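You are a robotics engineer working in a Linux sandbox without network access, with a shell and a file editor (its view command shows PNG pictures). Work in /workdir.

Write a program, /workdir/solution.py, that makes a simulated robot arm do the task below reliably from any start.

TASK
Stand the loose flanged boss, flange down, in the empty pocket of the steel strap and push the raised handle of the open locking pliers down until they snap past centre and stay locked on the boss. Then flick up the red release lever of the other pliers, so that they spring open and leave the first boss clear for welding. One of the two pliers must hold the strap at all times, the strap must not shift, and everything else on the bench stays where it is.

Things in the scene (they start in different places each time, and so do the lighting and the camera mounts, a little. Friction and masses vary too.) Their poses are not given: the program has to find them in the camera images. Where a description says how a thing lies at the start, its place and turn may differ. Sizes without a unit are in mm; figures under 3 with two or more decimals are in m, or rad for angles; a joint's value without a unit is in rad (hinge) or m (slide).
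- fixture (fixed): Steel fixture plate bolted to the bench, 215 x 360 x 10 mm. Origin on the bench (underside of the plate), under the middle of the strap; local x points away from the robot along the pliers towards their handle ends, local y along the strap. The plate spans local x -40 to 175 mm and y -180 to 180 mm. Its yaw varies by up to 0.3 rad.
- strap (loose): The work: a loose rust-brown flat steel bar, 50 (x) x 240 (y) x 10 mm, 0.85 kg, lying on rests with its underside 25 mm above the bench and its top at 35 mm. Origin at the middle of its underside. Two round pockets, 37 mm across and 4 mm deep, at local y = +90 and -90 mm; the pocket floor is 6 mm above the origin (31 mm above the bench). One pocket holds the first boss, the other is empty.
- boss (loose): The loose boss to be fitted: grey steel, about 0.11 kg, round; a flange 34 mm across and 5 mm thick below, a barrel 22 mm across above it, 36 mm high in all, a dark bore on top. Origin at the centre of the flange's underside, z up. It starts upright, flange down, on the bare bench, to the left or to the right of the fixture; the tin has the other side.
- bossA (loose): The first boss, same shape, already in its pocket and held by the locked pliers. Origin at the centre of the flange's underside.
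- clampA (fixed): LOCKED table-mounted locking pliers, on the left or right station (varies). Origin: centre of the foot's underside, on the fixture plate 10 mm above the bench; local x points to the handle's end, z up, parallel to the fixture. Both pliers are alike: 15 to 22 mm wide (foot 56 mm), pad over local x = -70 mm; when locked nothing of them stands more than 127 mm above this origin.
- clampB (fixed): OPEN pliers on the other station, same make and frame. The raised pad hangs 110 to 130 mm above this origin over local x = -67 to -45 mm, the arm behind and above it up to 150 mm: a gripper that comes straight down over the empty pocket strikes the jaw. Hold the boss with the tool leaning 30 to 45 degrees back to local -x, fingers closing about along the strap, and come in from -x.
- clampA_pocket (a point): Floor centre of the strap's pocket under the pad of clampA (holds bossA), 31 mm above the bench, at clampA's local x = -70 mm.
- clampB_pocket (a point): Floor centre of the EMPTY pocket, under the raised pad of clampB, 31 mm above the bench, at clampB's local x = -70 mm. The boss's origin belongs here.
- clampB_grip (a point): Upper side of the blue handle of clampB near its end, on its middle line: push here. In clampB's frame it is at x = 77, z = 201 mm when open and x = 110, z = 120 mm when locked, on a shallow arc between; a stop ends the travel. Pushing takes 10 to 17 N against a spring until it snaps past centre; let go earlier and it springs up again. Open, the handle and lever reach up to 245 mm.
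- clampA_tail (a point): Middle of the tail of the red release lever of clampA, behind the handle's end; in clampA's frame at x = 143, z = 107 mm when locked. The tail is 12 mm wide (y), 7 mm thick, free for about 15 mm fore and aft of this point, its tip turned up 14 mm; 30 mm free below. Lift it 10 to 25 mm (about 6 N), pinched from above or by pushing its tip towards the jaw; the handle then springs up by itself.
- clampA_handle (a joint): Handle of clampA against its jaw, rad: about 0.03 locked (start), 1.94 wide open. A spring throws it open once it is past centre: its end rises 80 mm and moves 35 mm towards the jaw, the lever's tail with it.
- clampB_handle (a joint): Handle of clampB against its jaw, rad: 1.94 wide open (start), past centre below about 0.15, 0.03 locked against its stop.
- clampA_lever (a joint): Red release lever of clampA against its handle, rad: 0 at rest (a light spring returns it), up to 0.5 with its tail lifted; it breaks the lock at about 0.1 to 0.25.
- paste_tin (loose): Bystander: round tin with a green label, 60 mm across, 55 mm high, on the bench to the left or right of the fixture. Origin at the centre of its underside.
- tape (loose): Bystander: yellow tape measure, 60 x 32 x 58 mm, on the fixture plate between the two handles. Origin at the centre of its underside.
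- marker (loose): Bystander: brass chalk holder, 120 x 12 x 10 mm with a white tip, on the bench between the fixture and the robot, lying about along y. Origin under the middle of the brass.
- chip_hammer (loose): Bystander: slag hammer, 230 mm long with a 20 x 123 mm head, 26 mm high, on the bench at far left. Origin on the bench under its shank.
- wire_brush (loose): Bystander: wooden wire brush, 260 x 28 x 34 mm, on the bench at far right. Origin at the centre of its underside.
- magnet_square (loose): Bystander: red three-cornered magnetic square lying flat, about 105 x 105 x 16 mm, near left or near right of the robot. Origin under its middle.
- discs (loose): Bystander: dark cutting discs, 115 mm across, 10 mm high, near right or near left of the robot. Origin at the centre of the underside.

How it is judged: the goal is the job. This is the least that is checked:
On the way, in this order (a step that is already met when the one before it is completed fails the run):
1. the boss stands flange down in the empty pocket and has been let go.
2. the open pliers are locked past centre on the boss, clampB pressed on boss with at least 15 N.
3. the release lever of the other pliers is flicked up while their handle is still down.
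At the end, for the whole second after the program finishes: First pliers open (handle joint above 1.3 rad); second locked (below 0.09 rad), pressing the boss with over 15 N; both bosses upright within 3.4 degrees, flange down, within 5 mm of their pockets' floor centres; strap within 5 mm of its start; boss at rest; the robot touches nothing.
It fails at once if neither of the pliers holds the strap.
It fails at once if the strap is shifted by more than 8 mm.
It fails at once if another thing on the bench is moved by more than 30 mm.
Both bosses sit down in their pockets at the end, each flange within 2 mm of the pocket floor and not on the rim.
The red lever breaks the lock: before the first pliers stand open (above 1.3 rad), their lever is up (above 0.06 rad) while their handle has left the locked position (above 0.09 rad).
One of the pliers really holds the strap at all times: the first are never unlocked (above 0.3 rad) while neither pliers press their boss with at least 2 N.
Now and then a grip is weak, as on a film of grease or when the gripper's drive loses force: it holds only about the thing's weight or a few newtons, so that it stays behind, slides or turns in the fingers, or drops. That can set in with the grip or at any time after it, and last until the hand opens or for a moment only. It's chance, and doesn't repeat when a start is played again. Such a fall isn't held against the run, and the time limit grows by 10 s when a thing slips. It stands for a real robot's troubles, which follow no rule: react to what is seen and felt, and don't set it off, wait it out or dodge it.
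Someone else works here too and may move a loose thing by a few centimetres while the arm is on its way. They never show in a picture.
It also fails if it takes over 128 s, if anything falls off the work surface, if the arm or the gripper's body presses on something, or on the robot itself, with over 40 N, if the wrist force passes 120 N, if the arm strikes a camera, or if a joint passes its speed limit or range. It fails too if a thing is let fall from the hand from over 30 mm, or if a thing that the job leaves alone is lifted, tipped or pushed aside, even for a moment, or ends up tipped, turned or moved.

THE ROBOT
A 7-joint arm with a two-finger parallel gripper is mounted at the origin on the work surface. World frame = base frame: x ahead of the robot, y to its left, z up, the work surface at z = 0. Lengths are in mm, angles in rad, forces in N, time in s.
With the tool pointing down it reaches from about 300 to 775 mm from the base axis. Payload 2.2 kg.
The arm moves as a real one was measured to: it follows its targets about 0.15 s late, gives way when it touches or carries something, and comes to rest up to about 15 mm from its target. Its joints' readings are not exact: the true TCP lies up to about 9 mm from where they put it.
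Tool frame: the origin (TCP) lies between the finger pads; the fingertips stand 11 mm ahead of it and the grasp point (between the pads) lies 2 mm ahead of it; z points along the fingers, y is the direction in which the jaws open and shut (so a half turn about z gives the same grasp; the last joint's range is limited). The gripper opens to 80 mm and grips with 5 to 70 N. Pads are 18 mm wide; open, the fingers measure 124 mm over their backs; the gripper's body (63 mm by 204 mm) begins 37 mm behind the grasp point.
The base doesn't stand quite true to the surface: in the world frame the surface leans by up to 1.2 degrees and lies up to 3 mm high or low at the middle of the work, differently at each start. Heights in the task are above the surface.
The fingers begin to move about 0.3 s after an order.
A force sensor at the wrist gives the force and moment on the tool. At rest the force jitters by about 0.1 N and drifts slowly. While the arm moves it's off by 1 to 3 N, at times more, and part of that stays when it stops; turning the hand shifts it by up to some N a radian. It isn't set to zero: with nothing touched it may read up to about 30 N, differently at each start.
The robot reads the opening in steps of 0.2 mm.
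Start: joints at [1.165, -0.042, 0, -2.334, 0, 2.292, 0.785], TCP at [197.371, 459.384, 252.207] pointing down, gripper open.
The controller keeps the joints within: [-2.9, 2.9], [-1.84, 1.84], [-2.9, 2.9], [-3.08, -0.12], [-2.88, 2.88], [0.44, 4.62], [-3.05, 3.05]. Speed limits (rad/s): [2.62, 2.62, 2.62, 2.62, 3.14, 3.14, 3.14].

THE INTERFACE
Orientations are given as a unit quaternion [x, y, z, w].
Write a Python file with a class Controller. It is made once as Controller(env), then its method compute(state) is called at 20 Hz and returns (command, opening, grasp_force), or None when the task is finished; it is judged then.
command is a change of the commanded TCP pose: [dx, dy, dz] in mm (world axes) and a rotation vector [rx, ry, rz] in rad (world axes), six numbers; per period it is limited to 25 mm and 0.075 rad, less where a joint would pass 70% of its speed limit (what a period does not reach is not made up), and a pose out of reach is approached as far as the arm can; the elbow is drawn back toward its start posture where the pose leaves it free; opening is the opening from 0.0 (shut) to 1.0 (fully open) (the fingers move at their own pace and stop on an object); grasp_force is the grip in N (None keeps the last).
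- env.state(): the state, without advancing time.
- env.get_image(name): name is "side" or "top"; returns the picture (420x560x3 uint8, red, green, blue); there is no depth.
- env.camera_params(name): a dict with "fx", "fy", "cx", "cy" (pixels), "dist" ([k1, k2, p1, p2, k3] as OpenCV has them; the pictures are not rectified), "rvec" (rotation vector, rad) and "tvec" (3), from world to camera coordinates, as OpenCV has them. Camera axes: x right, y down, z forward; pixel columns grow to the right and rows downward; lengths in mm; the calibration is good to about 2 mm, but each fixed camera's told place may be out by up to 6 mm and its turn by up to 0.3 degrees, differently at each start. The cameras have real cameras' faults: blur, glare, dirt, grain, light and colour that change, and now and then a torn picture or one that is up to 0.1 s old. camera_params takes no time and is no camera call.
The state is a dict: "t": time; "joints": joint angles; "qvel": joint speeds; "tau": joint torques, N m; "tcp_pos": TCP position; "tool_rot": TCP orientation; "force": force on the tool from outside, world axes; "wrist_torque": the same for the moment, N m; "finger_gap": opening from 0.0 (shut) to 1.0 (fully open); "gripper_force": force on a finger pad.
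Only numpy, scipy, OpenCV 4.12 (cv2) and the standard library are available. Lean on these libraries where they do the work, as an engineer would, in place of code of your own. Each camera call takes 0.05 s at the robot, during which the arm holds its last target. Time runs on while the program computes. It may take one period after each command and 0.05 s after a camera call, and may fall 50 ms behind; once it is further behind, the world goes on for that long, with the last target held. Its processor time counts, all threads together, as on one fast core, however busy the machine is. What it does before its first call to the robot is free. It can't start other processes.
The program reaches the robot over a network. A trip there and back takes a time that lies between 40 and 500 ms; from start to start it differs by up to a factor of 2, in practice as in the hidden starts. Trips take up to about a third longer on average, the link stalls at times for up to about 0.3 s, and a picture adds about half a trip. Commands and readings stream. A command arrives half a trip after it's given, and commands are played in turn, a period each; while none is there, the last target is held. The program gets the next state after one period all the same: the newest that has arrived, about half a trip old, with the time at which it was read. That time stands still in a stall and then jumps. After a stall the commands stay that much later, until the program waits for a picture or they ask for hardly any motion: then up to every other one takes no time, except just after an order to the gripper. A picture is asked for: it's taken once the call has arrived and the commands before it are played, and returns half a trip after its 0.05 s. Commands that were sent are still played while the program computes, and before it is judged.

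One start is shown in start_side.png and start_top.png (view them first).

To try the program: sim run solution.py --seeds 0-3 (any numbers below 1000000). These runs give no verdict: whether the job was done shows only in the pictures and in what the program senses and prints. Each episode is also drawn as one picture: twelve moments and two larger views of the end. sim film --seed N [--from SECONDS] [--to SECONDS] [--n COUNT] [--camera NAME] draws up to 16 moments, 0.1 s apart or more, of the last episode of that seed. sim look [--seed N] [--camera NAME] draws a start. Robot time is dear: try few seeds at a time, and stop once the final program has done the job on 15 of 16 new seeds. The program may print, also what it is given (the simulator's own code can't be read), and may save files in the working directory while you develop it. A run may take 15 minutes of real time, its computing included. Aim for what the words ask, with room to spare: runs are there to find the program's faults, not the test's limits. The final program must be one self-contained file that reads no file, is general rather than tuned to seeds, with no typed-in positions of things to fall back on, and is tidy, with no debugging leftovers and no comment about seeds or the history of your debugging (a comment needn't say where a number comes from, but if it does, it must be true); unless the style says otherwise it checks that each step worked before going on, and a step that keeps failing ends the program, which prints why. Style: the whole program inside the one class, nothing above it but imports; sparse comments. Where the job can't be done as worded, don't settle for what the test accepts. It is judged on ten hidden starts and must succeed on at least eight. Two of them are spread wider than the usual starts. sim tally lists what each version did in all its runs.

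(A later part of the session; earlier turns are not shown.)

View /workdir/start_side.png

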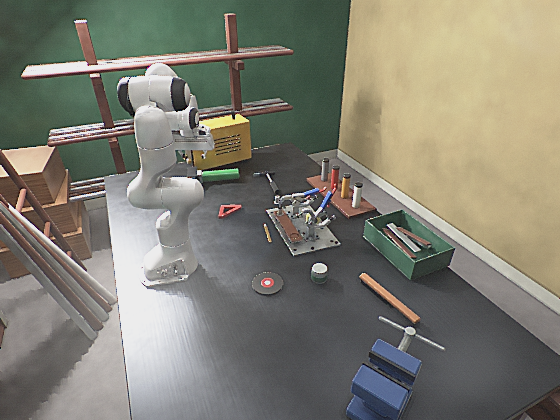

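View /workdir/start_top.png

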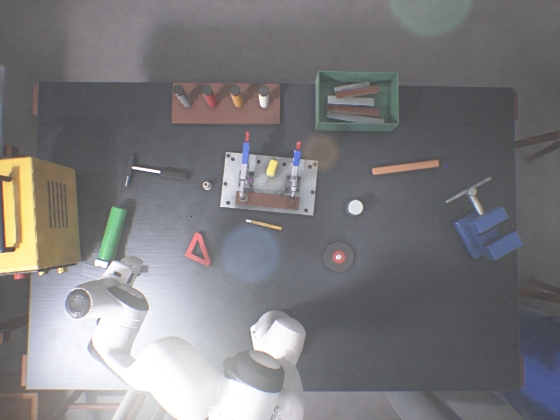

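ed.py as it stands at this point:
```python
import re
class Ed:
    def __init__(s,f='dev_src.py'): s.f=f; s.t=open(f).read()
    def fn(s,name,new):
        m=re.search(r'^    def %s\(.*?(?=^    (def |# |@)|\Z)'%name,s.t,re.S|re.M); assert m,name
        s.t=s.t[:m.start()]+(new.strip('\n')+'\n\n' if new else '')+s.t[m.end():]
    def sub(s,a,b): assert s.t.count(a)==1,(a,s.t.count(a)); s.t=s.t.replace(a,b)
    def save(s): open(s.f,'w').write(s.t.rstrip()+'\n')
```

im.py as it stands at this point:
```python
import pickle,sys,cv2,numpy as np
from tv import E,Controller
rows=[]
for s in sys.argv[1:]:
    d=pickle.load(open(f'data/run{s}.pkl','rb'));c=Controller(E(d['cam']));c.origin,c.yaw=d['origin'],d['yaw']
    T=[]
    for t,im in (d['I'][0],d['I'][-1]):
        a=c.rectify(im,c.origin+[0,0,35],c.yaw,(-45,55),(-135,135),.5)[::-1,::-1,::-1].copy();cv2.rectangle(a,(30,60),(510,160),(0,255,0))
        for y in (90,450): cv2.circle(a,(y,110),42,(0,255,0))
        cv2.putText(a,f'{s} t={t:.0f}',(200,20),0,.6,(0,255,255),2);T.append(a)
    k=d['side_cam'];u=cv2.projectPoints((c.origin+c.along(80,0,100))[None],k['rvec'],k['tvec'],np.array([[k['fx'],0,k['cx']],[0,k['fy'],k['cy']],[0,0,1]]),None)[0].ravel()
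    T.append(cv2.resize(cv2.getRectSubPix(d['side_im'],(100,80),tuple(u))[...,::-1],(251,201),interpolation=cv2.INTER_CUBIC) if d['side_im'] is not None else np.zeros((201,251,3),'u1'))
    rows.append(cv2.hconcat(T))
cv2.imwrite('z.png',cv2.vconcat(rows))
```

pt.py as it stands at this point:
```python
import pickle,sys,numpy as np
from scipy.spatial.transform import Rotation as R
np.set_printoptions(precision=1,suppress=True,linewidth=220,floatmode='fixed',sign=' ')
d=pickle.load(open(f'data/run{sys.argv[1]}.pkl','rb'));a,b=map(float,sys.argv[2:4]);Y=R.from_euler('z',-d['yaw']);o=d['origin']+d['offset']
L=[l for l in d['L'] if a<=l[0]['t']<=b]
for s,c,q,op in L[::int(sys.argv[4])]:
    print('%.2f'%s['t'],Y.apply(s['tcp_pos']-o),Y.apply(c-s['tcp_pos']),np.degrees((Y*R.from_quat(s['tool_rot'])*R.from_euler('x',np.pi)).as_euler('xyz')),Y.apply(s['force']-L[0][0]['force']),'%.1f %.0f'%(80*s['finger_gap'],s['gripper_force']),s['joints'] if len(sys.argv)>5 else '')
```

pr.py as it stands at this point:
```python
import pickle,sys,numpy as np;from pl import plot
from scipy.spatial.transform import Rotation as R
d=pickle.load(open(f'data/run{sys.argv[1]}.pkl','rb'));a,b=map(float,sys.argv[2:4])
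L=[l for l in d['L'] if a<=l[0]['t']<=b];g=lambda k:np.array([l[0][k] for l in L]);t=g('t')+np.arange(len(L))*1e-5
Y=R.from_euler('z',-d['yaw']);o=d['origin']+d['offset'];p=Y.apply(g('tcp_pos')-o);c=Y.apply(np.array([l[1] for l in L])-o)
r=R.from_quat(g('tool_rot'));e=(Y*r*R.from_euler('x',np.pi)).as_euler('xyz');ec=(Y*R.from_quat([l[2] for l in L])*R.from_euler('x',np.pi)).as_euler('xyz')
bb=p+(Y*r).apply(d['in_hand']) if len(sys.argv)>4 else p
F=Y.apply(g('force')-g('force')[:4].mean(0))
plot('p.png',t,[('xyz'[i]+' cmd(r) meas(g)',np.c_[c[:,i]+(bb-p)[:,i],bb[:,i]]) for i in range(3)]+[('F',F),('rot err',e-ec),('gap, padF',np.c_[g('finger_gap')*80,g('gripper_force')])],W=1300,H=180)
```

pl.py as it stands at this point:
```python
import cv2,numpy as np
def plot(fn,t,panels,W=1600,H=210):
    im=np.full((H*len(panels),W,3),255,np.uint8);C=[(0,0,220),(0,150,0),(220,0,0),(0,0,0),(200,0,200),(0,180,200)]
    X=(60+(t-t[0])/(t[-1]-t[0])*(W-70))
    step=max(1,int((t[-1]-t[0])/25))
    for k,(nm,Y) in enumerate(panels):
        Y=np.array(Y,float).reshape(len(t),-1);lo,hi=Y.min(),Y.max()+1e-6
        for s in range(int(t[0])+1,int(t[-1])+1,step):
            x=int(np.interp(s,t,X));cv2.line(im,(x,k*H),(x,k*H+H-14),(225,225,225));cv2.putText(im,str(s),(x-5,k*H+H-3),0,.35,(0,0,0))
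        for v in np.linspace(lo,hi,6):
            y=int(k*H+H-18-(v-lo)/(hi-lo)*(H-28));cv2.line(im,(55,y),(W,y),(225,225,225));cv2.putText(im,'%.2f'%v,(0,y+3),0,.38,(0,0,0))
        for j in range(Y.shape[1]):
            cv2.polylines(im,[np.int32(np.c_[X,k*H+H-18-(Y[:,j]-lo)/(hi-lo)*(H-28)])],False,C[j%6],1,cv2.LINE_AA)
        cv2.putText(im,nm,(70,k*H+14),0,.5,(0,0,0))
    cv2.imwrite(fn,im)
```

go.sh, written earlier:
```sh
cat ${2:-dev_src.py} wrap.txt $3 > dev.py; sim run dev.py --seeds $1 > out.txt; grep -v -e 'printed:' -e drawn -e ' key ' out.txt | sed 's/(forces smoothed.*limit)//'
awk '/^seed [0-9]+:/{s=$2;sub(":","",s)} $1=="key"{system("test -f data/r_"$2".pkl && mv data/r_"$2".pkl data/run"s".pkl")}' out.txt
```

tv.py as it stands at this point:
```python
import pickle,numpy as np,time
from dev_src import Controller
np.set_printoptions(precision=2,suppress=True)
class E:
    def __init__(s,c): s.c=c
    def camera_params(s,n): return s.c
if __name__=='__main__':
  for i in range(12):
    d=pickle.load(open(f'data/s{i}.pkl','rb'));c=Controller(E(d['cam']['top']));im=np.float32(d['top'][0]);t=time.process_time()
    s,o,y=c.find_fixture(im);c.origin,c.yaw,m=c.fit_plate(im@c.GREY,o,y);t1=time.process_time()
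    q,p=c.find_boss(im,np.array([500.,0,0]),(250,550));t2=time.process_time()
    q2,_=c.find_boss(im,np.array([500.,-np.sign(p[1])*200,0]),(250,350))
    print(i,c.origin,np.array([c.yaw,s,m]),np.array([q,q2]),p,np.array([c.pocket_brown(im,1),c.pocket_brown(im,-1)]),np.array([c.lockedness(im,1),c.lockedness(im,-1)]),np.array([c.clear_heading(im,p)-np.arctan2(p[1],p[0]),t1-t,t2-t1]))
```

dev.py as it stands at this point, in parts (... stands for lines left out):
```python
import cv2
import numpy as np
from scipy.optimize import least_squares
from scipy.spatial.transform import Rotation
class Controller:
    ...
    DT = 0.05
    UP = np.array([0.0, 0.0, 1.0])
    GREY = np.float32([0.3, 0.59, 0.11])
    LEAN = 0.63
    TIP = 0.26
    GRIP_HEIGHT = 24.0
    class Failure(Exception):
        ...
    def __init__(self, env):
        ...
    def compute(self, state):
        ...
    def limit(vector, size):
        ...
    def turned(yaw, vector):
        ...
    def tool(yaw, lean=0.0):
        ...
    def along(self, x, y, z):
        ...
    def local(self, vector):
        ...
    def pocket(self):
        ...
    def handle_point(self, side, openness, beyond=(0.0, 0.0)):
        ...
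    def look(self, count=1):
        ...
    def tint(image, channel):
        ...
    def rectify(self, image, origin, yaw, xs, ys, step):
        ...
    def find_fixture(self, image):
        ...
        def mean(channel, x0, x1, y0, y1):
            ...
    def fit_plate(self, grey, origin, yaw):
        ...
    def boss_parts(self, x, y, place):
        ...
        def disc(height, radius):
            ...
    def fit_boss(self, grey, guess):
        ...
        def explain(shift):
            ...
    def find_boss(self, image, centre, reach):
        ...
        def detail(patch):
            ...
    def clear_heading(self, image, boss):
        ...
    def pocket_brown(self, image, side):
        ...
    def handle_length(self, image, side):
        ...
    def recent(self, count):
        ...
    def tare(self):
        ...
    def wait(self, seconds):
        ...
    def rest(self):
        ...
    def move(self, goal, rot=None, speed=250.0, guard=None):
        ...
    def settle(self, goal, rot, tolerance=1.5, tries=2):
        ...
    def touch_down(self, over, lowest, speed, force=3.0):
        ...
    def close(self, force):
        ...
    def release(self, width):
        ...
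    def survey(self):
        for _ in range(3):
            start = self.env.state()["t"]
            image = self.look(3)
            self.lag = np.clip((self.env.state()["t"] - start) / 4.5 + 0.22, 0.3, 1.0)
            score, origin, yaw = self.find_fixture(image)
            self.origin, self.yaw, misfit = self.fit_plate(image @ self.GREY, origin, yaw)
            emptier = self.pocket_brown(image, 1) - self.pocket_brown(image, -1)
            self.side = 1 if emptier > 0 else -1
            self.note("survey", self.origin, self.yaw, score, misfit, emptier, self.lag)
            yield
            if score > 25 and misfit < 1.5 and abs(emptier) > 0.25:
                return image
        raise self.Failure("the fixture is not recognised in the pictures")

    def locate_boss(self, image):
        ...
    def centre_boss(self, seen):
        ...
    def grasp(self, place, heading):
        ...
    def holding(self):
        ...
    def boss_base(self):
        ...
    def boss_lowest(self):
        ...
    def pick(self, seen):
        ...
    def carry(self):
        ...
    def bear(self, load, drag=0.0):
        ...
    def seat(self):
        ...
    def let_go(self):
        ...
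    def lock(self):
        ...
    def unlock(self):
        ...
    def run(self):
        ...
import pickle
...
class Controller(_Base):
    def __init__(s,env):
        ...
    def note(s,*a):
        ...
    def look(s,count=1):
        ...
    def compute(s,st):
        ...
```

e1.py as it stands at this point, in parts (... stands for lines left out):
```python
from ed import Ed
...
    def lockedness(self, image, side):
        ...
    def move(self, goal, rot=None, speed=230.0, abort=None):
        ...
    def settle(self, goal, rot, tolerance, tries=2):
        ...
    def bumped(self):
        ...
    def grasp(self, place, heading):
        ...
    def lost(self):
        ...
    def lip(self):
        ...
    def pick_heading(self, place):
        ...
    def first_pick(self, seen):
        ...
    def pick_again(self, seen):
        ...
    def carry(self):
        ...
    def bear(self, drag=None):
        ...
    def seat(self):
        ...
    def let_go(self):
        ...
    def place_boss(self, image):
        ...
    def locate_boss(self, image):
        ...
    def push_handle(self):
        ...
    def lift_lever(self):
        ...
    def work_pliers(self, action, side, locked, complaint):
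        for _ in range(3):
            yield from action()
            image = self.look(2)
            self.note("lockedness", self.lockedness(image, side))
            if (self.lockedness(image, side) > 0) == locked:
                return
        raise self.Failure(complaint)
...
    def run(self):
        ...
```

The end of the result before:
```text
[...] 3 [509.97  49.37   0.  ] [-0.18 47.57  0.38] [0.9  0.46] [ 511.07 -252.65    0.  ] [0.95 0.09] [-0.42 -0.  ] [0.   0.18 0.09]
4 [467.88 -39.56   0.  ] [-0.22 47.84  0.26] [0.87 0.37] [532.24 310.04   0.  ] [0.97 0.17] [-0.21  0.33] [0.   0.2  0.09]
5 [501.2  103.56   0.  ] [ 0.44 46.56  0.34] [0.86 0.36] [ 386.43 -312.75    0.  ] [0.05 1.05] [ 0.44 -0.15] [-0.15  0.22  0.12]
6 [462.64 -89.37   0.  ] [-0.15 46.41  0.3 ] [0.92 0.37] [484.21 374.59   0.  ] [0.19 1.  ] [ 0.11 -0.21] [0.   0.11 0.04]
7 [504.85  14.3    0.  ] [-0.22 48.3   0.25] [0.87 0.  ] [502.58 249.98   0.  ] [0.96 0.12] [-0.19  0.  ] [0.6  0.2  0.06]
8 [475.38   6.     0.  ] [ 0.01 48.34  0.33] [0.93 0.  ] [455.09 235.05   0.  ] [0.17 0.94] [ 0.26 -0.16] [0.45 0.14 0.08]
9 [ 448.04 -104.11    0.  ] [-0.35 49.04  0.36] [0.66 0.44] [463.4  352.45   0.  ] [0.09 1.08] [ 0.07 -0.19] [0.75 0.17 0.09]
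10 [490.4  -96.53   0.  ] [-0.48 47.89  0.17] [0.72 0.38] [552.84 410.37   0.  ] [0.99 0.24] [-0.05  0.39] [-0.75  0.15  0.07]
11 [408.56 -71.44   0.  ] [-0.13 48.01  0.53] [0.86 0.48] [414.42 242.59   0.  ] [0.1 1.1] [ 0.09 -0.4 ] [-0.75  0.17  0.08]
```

```bash
cd /workdir; cat > t3.py <<'E'
from tv import *
import cv2
for i in range(12):
    d=pickle.load(open(f'data/s{i}.pkl','rb'));c=Controller(E(d['cam']['top']));im=np.float32(d['top'][0])
    s,o,y=c.find_fixture(im);c.origin,c.yaw,m=c.fit_plate(im@c.GREY,o,y)
    sd=1 if c.pocket_brown(im,1)>c.pocket_brown(im,-1) else -1
    out=[]
    for side in(sd,-sd):
      for im in np.float32(d['top']):
        b=c.rectify(c.tint(im,2),c.origin+c.along(0,90*side,125),c.yaw,(90,250),(-40,40),1);b=cv2.blur(b,(11,3));p=b.max(1)-np.median(b)
        k=np.where(p>.5*np.percentile(p,85))[0];out.append((int(k[0]+90),len(k)))
    print(i,int(c.local(c.origin-c.eye)[0]),out)
E
python3 t3.py
```

```text
0 90 [(125, 55), (125, 55), (125, 55), (115, 75), (115, 75), (115, 75)]
1 131 [(126, 61), (126, 61), (126, 61), (118, 71), (118, 71), (118, 71)]
2 110 [(124, 58), (124, 58), (124, 58), (114, 76), (114, 76), (114, 76)]
3 144 [(123, 57), (123, 57), (123, 57), (112, 76), (112, 76), (112, 76)]
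4 99 [(126, 57), (126, 57), (126, 56), (116, 75), (116, 75), (116, 75)]
5 172 [(124, 63), (124, 63), (124, 63), (116, 73), (116, 73), (116, 73)]
6 60 [(126, 53), (126, 52), (126, 53), (116, 75), (117, 75), (117, 75)]
7 151 [(125, 58), (125, 58), (125, 58), (113, 76), (113, 76), (113, 76)]
8 78 [(125, 55), (126, 54), (125, 55), (116, 75), (116, 75), (116, 75)]
9 98 [(126, 57), (126, 57), (126, 57), (118, 75), (118, 74), (118, 75)]
10 105 [(127, 56), (127, 56), (127, 56), (116, 75), (116, 75), (116, 75)]
11 65 [(123, 54), (124, 54), (123, 55), (116, 75), (118, 74), (116, 75)]
```

```bash
cd /workdir; cat > e2.py <<'E'
from ed import Ed
e=Ed()
e.fn('lockedness','''
    def flatness(self, image, side):
        """Seen from above, the blue sleeve of a raised handle is shorter and begins further out."""
        blue = self.rectify(self.tint(image, 2), self.origin + self.along(0, 90 * side, 125),
                            self.yaw, (90, 250), (-40, 40), 1)
        blue = cv2.blur(blue, (11, 3))
        profile = blue.max(axis=1) - np.median(blue, axis=1)
        sleeve = np.flatnonzero(profile >= 0.5 * np.percentile(profile, 85))
        return len(sleeve) - (np.median(sleeve) - len(sleeve) / 2)

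    def is_locked(self, image, side):
        self.note("flatness", side, self.flatness(image, side) - self.half_open)
        return self.flatness(image, side) > self.half_open
''')
e.sub('''            self.note("survey"''','''            self.half_open = (self.flatness(image, 1) + self.flatness(image, -1)) / 2
            self.note("survey"''')
e.sub("and abs(emptier) > 0.25:","and self.is_locked(image, -self.side):")
e.sub('''            image = self.look(2)
            self.note("lockedness", self.lockedness(image, side))
            if (self.lockedness(image, side) > 0) == locked:''','''            if self.is_locked(self.look(2), side) == locked:''')
e.save()
E
python3 e2.py; bash go.sh 8-11; python3 im.py 8 9 10 11
```

View /workdir/z.png

```text
seed 8: ran (85.96 s, 0.57 s of it while the program computed)
  peaks : {'wrist_N': 77.34, 'joint_speed': 0.72}; upsets: ['boss was moved 16 mm at 5.2 s']
    0.0 survey [475.38   6.01   0.  ] 0.01 48.27 0.36 -0.77 0.7
    2.2 flatness 1 14.0
    2.2 boss 0.93 [455.09 235.05   0.  ]
    3.6 boss 0.93 [455.02 235.16   0.  ]
    9.8 boss 0.91 [467.4 250.5   0. ]
    9.8 placed False [ -4.58 334.58 -31.  ]
    12.5 boss 0.91 [467.38 250.54   0.  ]
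    18.5 bench 4.01 0.3
    20.5 squeeze 21.45 [ 3.11  2.28 -5.55] [-0.28  0.02  0.17]
    24.3 squeeze 21.45 [ 2.39  1.34 -1.89] [-1.49  0.    3.33]
    27.0 offset 0.92 [5.27 5.42 4.01] [465.3  247.31   0.  ]
    31.2 grasp 20.88 59.88 [-3.49 -0.06  0.75] [ 0.04 -0.07 -0.15]
    38.4 strap top 5.61
    43.6 landed [-10.65  -0.41   0.28]
    46.5 wall [-14.84  -1.82   0.16] [ 2.43 -0.45  3.79]
    49.6 level [ 2.73 -2.78  0.56] [-0.05  0.01  1.  ] [1.12 0.45 3.97] 20.88 59.89
    51.3 on strap 0.79 -1.56 -89.11
    51.3 placed True [-1.56  0.89  2.  ]
    56.2 RESYNC [ 9.04 -5.09 55.39]
    65.3 pushed [-6.29  1.03 -4.18] [-11.96   1.9   20.6 ]
    67.5 flatness -1 14.0
    76.1 pinch 11.77 [-0.03  0.2   0.33] [0.14 0.4  0.27]
    82.4 flatness 1 -15.0
seed 9: stopped at 53.38 s: joint 6 passed its speed limit (53.38 s, 0.24 s of it while the program computed)
  peaks : {'wrist_N': 88.91, 'joint_speed': 1.17}; upsets: ['boss was moved 22 mm at 4.4 s']
    0.0 survey [ 447.93 -104.1     0.  ] -0.35 49.2 0.25 -0.98 0.65
    2.0 flatness 1 13.5
    2.0 boss 0.69 [463.48 352.6    0.  ]
    3.0 boss 0.68 [463.58 352.51   0.  ]
    9.1 bench 4.5 -0.75
    11.3 squeeze 0.38 [ 3.33  3.21 -5.4 ] [-0.    0.19 -0.12]
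    15.1 squeeze 21.45 [ 1.9   1.18 -2.14] [0.31 0.04 2.56]
    19.0 squeeze 21.45 [ 1.97  1.76 -0.82] [ 0.39 -0.1   3.66]
    21.8 offset 0.66 [-1.2   1.76  4.5 ] [466.68 351.93   0.  ]
    27.4 grasp 20.88 60.0 [ 0.33 -0.03  0.63] [-0.46  0.12  0.44]
    35.1 strap top 8.1
    39.7 landed [-11.07   0.81   3.37]
    41.7 wall [-13.24  -2.99   0.72] [ 2.07 -1.34  2.55]
    46.5 level [ 4.23 -3.87  1.08] [-0.04  0.    1.  ] [1.02 0.07 4.33] 20.88 60.0
    48.1 on strap 0.81 -1.19 -88.8
    48.1 placed True [-1.19  1.2   2.  ]
    52.1 RESYNC [100.55 -46.04 101.58]
seed 10: ran (79.18 s, 0.39 s of it while the program computed)
  peaks : {'wrist_N': 28.76, 'joint_speed': 0.45}
    0.0 survey [490.38 -96.51   0.  ] -0.48 47.87 0.17 0.74 0.69
    2.3 flatness -1 15.5
    2.3 boss 0.72 [552.84 410.38   0.  ]
    3.5 boss 0.7 [552.79 410.42   0.  ]
    9.8 bench 9.08 -0.75
    12.1 squeeze 21.45 [ 4.18  3.82 -5.38] [ 0.22 -0.08 -0.09]
    16.1 squeeze 21.45 [ 2.21  1.61 -3.89] [0.82 0.16 1.05]
    18.9 offset 0.7 [4.8  2.46 9.08] [551.94 409.41   0.  ]
    24.4 grasp 20.88 59.92 [-0.59 -0.04  0.47] [-0.24 -0.13  0.06]
    32.7 strap top 5.35
    37.6 landed [-9.53 -0.64  0.32]
    40.1 wall [-12.85   2.4    0.14] [ 2.42 -0.09  3.95]
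    43.1 level [3.39 1.21 0.79] [-0.05  0.    1.  ] [0.65 0.49 4.67] 20.88 59.93
    45.0 on strap 0.8 -1.25 89.95
    45.0 placed True [-1.25 -0.05  2.  ]
    57.4 pushed [-4.68 -1.29 -4.87] [-11.37  -4.35  19.88]
    59.6 flatness 1 15.5
    69.0 pinch 11.77 [-0.65 -4.94  0.17] [-1.91 -3.04  1.49]
    75.3 flatness -1 -12.5
seed 11: stopped at 48.62 s: joint 6 passed its speed limit (48.62 s, 0.3 s of it while the program computed)
  peaks : {'wrist_N': 111.22, 'joint_speed': 1.14}
    0.0 survey [408.54 -71.35   0.  ] -0.13 47.8 0.46 -0.97 0.65
    2.0 flatness 1 14.0
    2.0 boss 0.86 [414.43 242.59   0.  ]
    3.1 boss 0.85 [414.49 242.74   0.  ]
    9.8 bench 0.3 0.0
    11.7 squeeze 21.45 [ 3.53  2.22 -5.41] [-0.01 -0.22  0.06]
    15.8 squeeze 21.45 [ 3.27  1.23 -1.41] [-1.08 -0.48  4.28]
    18.5 offset 0.86 [13.72  5.06  0.3 ] [404.66 239.29   0.  ]
    22.6 grasp 20.88 59.93 [-1.68 -1.11  1.22] [-0.1   0.02  0.87]
    29.3 strap top 2.68
    33.8 landed [-10.35   0.34   2.56]
    36.9 wall [-16.66  -4.42   0.38] [ 1.8  -1.51  3.88]
    41.7 level [ 0.08 -5.69  1.1 ] [-0.04  0.01  1.  ] [ 0.62 -0.92  4.18] 20.88 59.94
    43.3 on strap 0.78 -2.2 -88.56
    43.3 placed True [-2.2   1.44  2.  ]
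    47.4 RESYNC [103.1  -26.27 110.26]
4 run
Traceback (most recent call last):
  File "/workdir/im.py", line 5, in <module>
    d=pickle.load(open(f'data/run{s}.pkl','rb'));c=Controller(E(d['cam']));c.origin,c.yaw=d['origin'],d['yaw']
                  ~~~~^^^^^^^^^^^^^^^^^^^^^^^^^
FileNotFoundError: [Errno 2] No such file or directory: 'data/run9.pkl'
```

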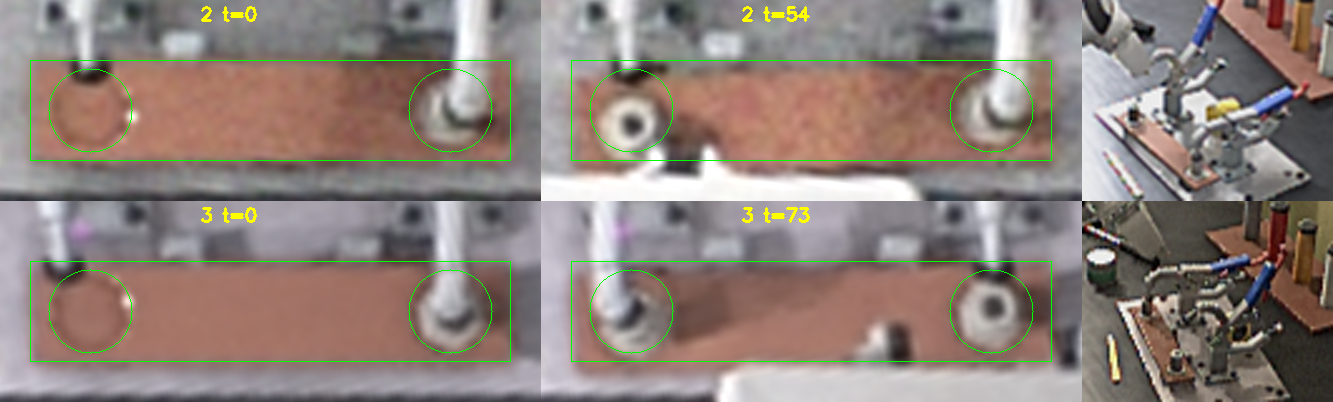

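```bash
cd /workdir; python3 pt.py 8 51.5 58 4 j; python3 pt.py 10 50 58.5 5; python3 pr.py 8 36 51 b; sim film --seed 8 --from 53 --to 56 --n 4
```

View /workdir/p.png

```text
52.67 [-54.6 -89.6  99.7] [-1.7  1.3  2.7] [ -0.7 -28.0   1.1] [ 0.0  0.0  0.0] 60.0 0 [-0.5  0.2  0.2 -2.8 -0.3  3.5  0.7]
52.80 [-54.7 -89.6  99.7] [  0.8   0.9  23.3] [ -0.7 -28.0   1.1] [-0.3  0.0  0.1] 60.0 0 [-0.5  0.2  0.2 -2.8 -0.3  3.5  0.7]
52.98 [-54.7 -89.6  99.7] [  4.2   0.4  50.7] [ -0.7 -28.0   1.1] [-0.1 -0.2 -0.4] 60.0 0 [-0.5  0.2  0.2 -2.8 -0.3  3.5  0.7]
53.29 [-55.3 -87.7  98.8] [ 8.1 -2.0 79.1] [ -0.3 -27.6   1.0] [-0.9 -0.0 -0.7] 60.0 0 [-0.5  0.2  0.2 -2.8 -0.3  3.5  0.7]
53.47 [-53.0 -86.1 101.9] [ 7.9 -3.9 91.9] [  0.2 -26.6   0.9] [ 0.1 -1.4 -0.7] 52.4 0 [-0.6  0.2  0.3 -2.8 -0.4  3.5  0.8]
53.71 [-48.4 -79.5 117.6] [ 14.3 -10.5  80.2] [  1.6 -23.8   0.7] [-0.2  0.3  0.3] 28.7 0 [-0.9  0.2  0.6 -2.8 -0.6  3.3  1.0]
53.93 [-53.8 -82.4 124.1] [57.7 -7.6 83.6] [  1.3 -20.9   0.5] [-0.9 -1.5 -0.2] 6.3 0 [-1.3  0.2  1.0 -2.8 -0.6  3.2  1.0]
54.10 [-54.2 -82.4 131.6] [101.5  -7.6  87.5] [  0.4 -18.5   1.0] [ 0.2  0.6 -1.4] 0.4 0 [-1.6  0.2  1.3 -2.8 -0.6  3.1  1.0]
54.29 [-50.5 -85.7 141.7] [141.3  -4.3  88.8] [  0.0 -17.1   0.5] [-0.7 -0.3  0.0] 0.4 0 [-1.8  0.2  1.5 -2.7 -0.6  3.0  1.0]
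54.51 [-32.5 -87.6 148.6] [148.7  -2.4  88.4] [  0.8 -19.0  -0.3] [-1.4  0.8 -1.1] 0.4 0 [-1.7  0.2  1.4 -2.7 -0.6  3.0  1.0]
54.68 [  2.0 -87.5 158.4] [116.0  -2.5  79.2] [  0.7 -23.4   0.4] [-0.1  0.7 -2.3] 0.4 0 [-1.4  0.2  1.1 -2.6 -0.6  3.1  1.0]
54.93 [ 43.4 -86.7 170.9] [74.5 -3.3 66.7] [ -0.1 -29.9   0.7] [-44.6   6.6  21.8] 0.4 19 [-0.9  0.2  0.6 -2.5 -0.7  3.2  1.1]
55.11 [ 79.9 -86.0 189.8] [38.1 -4.0 47.7] [ -0.6 -35.2   0.8] [ 2.3 -0.9  1.9] 0.4 0 [-0.7  0.2  0.4 -2.5 -0.7  3.3  1.2]
55.32 [104.1 -81.7 182.7] [13.9 -8.3 54.8] [  1.1 -36.7  -0.4] [ 0.2  0.3  0.0] 0.4 0 [-0.6  0.3  0.3 -2.4 -0.6  3.3  1.1]
55.52 [105.3 -84.5 179.6] [12.7 -5.5 57.9] [  1.4 -37.0  -0.7] [-0.4  0.2 -0.5] 0.4 0 [-0.6  0.3  0.3 -2.4 -0.6  3.3  1.1]
55.66 [106.0 -86.0 180.2] [12.0 -4.0 57.3] [  1.3 -37.1  -0.6] [-0.3 -0.6 -0.3] 0.4 0 [-0.6  0.3  0.3 -2.4 -0.6  3.3  1.1]
55.91 [107.8 -85.4 181.5] [10.2 -4.6 56.1] [  1.2 -37.3  -0.6] [-0.8  0.4 -0.6] 0.4 0 [-0.6  0.3  0.3 -2.4 -0.6  3.3  1.1]
56.13 [108.9 -85.1 182.2] [ 9.1 -4.9 55.3] [  1.1 -37.4  -0.5] [-0.4 -0.6 -0.1] 0.4 0 [-0.6  0.3  0.3 -2.4 -0.5  3.3  1.0]
56.33 [109.1 -84.6 182.1] [ 0.7 -0.7  4.7] [  1.1 -37.4  -0.5] [-0.5 -0.0 -0.3] 0.4 0 [-0.6  0.3  0.3 -2.4 -0.5  3.3  1.0]
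56.38 [109.1 -84.5 182.0] [ 3.3 -2.2 20.9] [  1.1 -37.4  -0.5] [-0.5 -0.0 -0.1] 0.4 0 [-0.6  0.3  0.3 -2.4 -0.5  3.3  1.0]
56.68 [109.0 -84.7 182.1] [ 6.3 -3.8 39.3] [  1.2 -37.4  -0.5] [-0.5 -0.1 -0.1] 0.4 0 [-0.6  0.3  0.3 -2.4 -0.5  3.3  1.0]
56.91 [109.3 -84.4 182.5] [ 8.4 -5.4 52.7] [  1.2 -37.5  -0.5] [-0.5 -0.5 -0.5] 0.4 0 [-0.6  0.3  0.3 -2.4 -0.5  3.3  1.0]
57.12 [111.3 -82.1 188.8] [ 6.7 -7.9 48.7] [  2.2 -37.7  -0.8] [-0.8 -0.1 -1.2] 0.4 0 [-0.7  0.3  0.4 -2.4 -0.5  3.3  1.0]
57.33 [117.7 -86.4 209.1] [ 0.2 -3.6 28.4] [  1.9 -35.5  -0.9] [ 1.0 -0.0 -0.1] 0.4 0 [-0.8  0.3  0.6 -2.4 -0.4  3.2  0.9]
57.51 [120.6 -89.3 227.5] [-2.6 -0.7 10.0] [  1.1 -33.0  -0.6] [ 0.0 -1.4 -0.7] 0.4 0 [-0.9  0.3  0.8 -2.3 -0.3  3.1  0.9]
57.73 [120.0 -89.3 237.4] [-2.0 -0.7  0.1] [  0.6 -30.9  -0.3] [-0.6 -0.2  0.5] 0.4 0 [-1.0  0.2  0.8 -2.3 -0.2  3.0  0.8]
57.91 [119.4 -89.9 237.4] [-1.0 -0.1 -0.0] [  0.9 -30.6  -0.4] [-0.3 -0.7 -0.6] 0.4 0 [-1.0  0.2  0.8 -2.3 -0.2  3.0  0.8]
50.04 [ 117.8   88.7  232.3] [ 2.4  1.4  4.2] [ -1.5 -28.1   1.2] [ 0.0  0.0  0.0] 0.4 0 
50.43 [ 117.9   88.7  232.6] [12.4  1.8 -1.0] [ -1.4 -28.1   1.2] [-0.2 -0.1 -0.1] 0.4 0 
50.63 [ 117.8   88.8  232.6] [23.6  2.3 -6.3] [ -1.3 -28.1   1.2] [ 0.0 -0.2 -0.2] 0.4 0 
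50.88 [ 118.4   88.9  232.3] [28.6  2.5 -8.8] [ -1.2 -28.0   1.2] [-0.0 -0.3 -0.0] 0.4 0 
51.09 [ 121.8   88.7  232.2] [ 29.7   2.6 -14.5] [ -0.6 -28.0   0.8] [-0.3 -0.2  0.1] 0.4 0 
51.39 [ 132.7   88.3  228.0] [ 23.9   3.0 -17.8] [ -0.3 -28.0   0.3] [-0.1  0.2  0.5] 0.4 0 
51.67 [ 141.9   89.2  222.5] [ 19.4   2.1 -20.1] [ -0.4 -28.0   0.2] [-2.6 -1.0  2.0] 0.4 2 
51.85 [ 142.4   89.3  222.1] [ 23.1   2.1 -27.6] [ -0.3 -28.0   0.3] [-4.1 -1.8  3.6] 0.4 2 
52.14 [ 146.1   89.0  220.1] [ 23.0   2.3 -33.7] [ -0.1 -27.9   0.2] [-3.1 -1.1  6.9] 0.4 3 
52.36 [ 151.3   89.0  215.6] [ 21.0   2.3 -37.6] [ -0.1 -28.0   0.3] [-2.8 -0.9  7.5] 0.4 3 
52.67 [ 157.6   89.1  203.3] [ 17.4   2.3 -33.8] [ -0.4 -27.9   0.6] [-1.3  0.3  4.3] 0.4 2 
52.90 [ 160.6   89.1  192.9] [ 16.6   2.3 -32.2] [ -0.7 -27.7   0.9] [-1.3 -0.9  3.3] 0.4 2 
53.08 [ 162.9   89.2  185.8] [ 15.9   2.2 -34.1] [ -0.8 -27.6   1.0] [-5.0 -1.0  5.2] 0.4 4 
53.42 [ 164.0   89.1  182.3] [ 15.9   2.2 -39.8] [ -0.6 -27.6   1.0] [-7.3 -1.5  9.4] 0.4 6 
53.67 [ 166.4   89.2  174.7] [ 13.6   2.2 -34.2] [ -0.6 -27.7   1.0] [-6.7 -2.0  9.3] 0.4 6 
53.86 [ 168.6   89.2  167.0] [ 11.4   2.1 -28.5] [ -0.7 -27.7   1.0] [-4.0 -0.0  7.1] 0.4 4 
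54.17 [ 173.2   88.1  144.0] [ 6.8  3.2 -7.5] [ -1.1 -27.6   1.1] [ 1.0  0.5 -0.4] 0.4 0 
54.44 [ 175.0   88.7  140.3] [ 5.0  2.7 -5.7] [ -1.2 -27.7   1.1] [-2.6 -1.4  2.3] 0.4 1 
54.69 [ 175.0   88.6  140.0] [ 5.0  2.7 -7.5] [ -1.2 -27.7   1.1] [-2.5 -1.1  3.0] 0.4 2 
54.92 [ 175.0   88.6  139.9] [ 5.0  2.7 -9.3] [ -1.2 -27.7   1.1] [-2.7 -1.1  4.2] 0.4 2 
55.14 [ 175.0   88.6  139.7] [  5.0   2.7 -11.2] [ -1.1 -27.7   1.1] [-3.1 -1.4  5.2] 0.4 3 
55.42 [ 175.0   88.6  139.4] [  5.0   2.7 -12.9] [ -1.1 -27.8   1.1] [-4.0 -1.4  6.6] 0.4 4 
55.69 [ 175.1   88.6  139.2] [  4.9   2.7 -14.6] [ -1.1 -27.8   1.1] [-4.9 -2.1  8.5] 0.4 4 
55.88 [ 175.1   88.6  139.0] [  4.9   2.7 -16.5] [ -1.1 -27.8   1.1] [-5.4 -2.2  9.9] 0.4 5 
56.19 [ 175.1   88.7  138.7] [  4.8   2.7 -18.2] [ -1.1 -27.9   1.1] [-6.6 -2.7 12.0] 0.4 6 
56.38 [ 175.2   88.7  138.5] [  4.8   2.7 -20.0] [ -1.1 -27.9   1.1] [-7.0 -2.6 13.1] 0.4 7 
56.68 [ 175.2   88.7  138.2] [  4.8   2.7 -21.7] [ -1.1 -27.9   1.1] [-8.7 -3.1 15.6] 0.4 8 
56.90 [ 175.3   88.7  138.0] [  4.7   2.7 -23.5] [ -1.1 -28.0   1.0] [-9.2 -3.1 16.8] 0.4 9 
57.19 [ 175.3   88.7  137.8] [  4.7   2.6 -25.3] [ -1.0 -28.0   1.0] [-10.4  -3.9  18.9] 0.4 10 
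57.38 [ 175.3   88.7  137.7] [  4.7   2.6 -27.1] [ -1.0 -28.0   1.0] [-11.3  -4.6  20.1] 0.4 11 
57.69 [ 175.3   88.7  137.4] [  2.9   2.3 -19.6] [ -0.9 -28.1   1.0] [-11.7  -4.4  22.1] 0.4 12 
57.82 [ 175.3   88.7  137.3] [-0.6  1.6 -5.1] [ -0.9 -28.2   1.0] [-12.1  -4.4  22.7] 0.4 12 
58.15 [ 175.3   88.7  137.1] [-4.1  0.8  9.7] [ -0.8 -28.3   1.0] [-12.7  -4.8  25.0] 0.4 13 
58.44 [ 175.4   88.7  137.2] [-7.4  0.1 22.6] [ -0.8 -28.3   1.0] [-13.9  -5.8  24.4] 0.4 13 
picture: /workdir/pics/part_2_8.png
```

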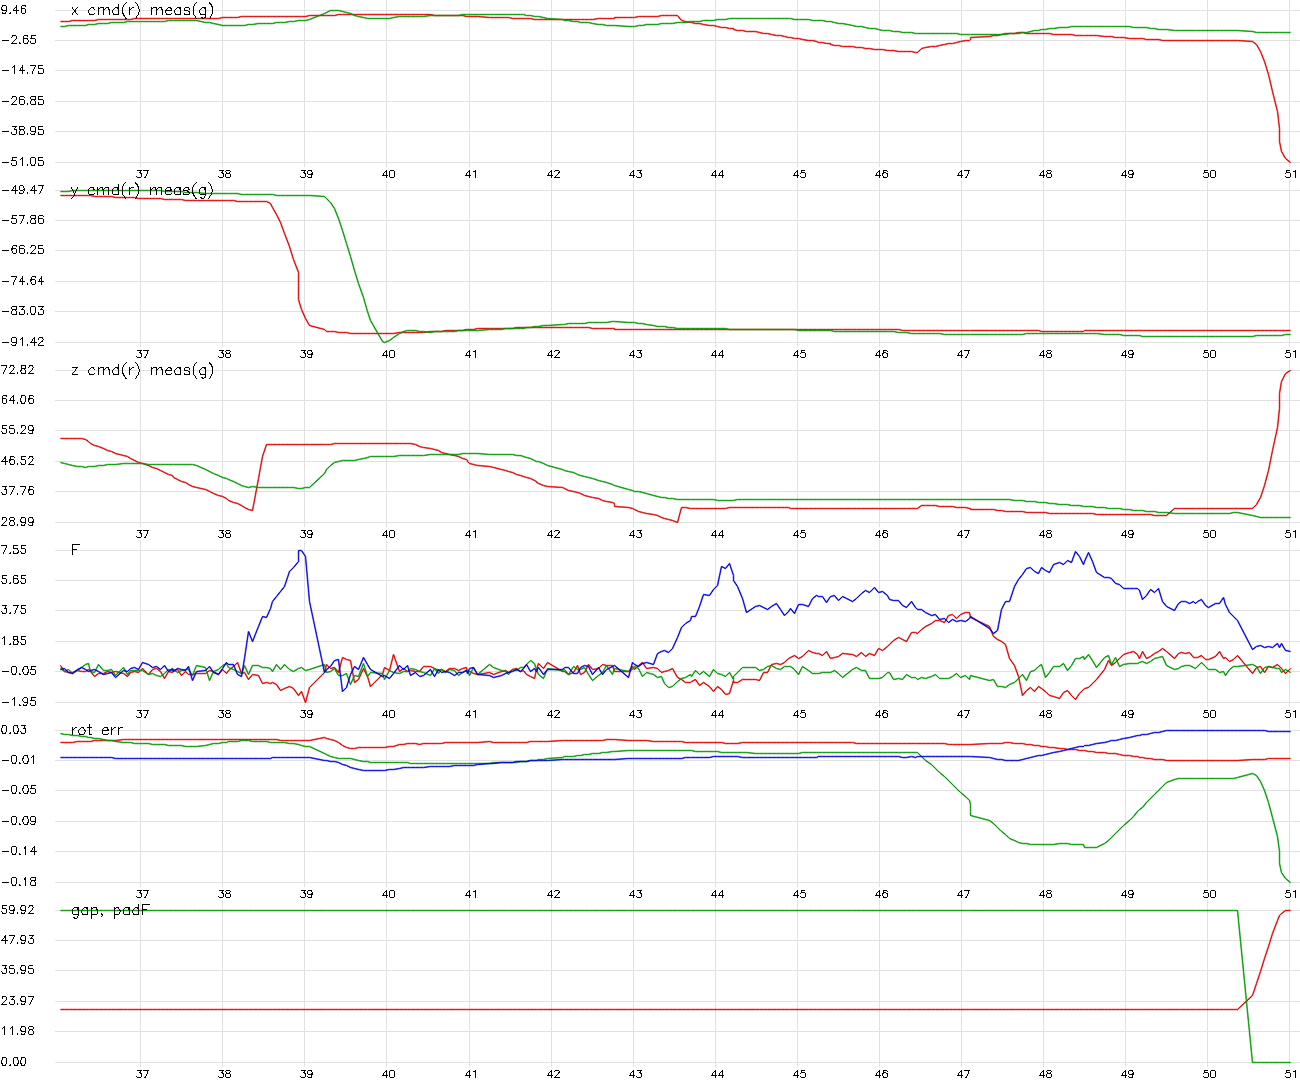

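```bash
cd /workdir; cat > kin.py <<'E'
import numpy as np,pickle
from scipy.spatial.transform import Rotation as R
DH=[(0,333,0),(0,0,-1),(0,316,1),(82.5,0,1),(-82.5,384,-1),(0,0,1),(88,210.4,1)]
Q0=np.array([1.165,-.042,0,-2.334,0,2.292,.785]);VL=np.array([2.62]*4+[3.14]*3)
LO=np.array([-2.9,-1.84,-2.9,-3.08,-2.88,.44,-3.05]);HI=np.array([2.9,1.84,2.9,-.12,2.88,4.62,3.05])
def fk(q):
    T=np.eye(4);Z=[];P=[]
    for (a,d,s),t in zip(DH,q-[0,0,0,0,0,0,np.pi/4]):
        c=1-abs(s);ct,st=np.cos(t),np.sin(t)
        T=T@np.array([[ct,-st,0,a],[st*c,ct*c,-s,-s*d],[st*s,ct*s,c,c*d],[0,0,0,1]]);Z.append(T[:3,2]);P.append(T[:3,3])
    Z=np.array(Z);P=np.array(P)
    return T,np.r_[np.cross(Z,T[:3,3]-P).T/1000,Z.T]
def step(q,dp,dr,k,lam=1e-3,it=3,W=np.ones(7)):
    T,J=fk(q);gp=T[:3,3]+dp;gr=R.from_rotvec(dr).as_matrix()@T[:3,:3];n=q.copy()
    for i in range(it):
        if i:T,J=fk(n)
        e=np.r_[(gp-T[:3,3])/1000,R.from_matrix(gr@T[:3,:3].T).as_rotvec()];Ji=J.T@np.linalg.inv(J@J.T+lam**2*np.eye(6))
        n=n+Ji@e+(i==0)*k*(np.eye(7)-Ji@J)@(W*(Q0-n));n=np.clip(n,LO,HI)
    s=np.max(abs(n-q)/(VL*.035));return q+(n-q)/max(1,s),s
if __name__=='__main__':
    from pl import plot
    np.set_printoptions(precision=2,suppress=True)
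    L=pickle.load(open('data/run8.pkl','rb'))['L'];s=L[500][0];T,_=fk(s['joints']);print(T[:3,3]-s['tcp_pos'],T[:3,:3]-R.from_quat(s['tool_rot']).as_matrix())
    t=np.array([l[0]['t'] for l in L]);qm=np.array([l[0]['joints'] for l in L]);out=[]
    for k in(.01,.03,.06,.15):
        q=Q0.copy();Q=[q]
        for a,b in zip(L,L[1:]):
            if b[0]['t']-a[0]['t']>.5:
                for _ in range(int((b[0]['t']-a[0]['t'])/.05)): q,_=step(q,np.zeros(3),np.zeros(3),k)
            q,_=step(q,b[1]-a[1],(R.from_quat(b[2])*R.from_quat(a[2]).inv()).as_rotvec(),k);Q.append(q)
        out.append(np.roll(Q,13,0))
    plot('p.png',t+np.arange(len(t))*1e-5,[(f'j{j+1}',np.c_[qm[:,j],np.array(out)[:,:,j].T]) for j in (0,1,2,4,5)],W=1400,H=200)
E
python3 kin.py
```

View /workdir/p.png

```text
[ 1.23 -0.26 -1.81] [[ 0.  0.  0.]
 [ 0. -0. -0.]
 [-0.  0.  0.]]
```

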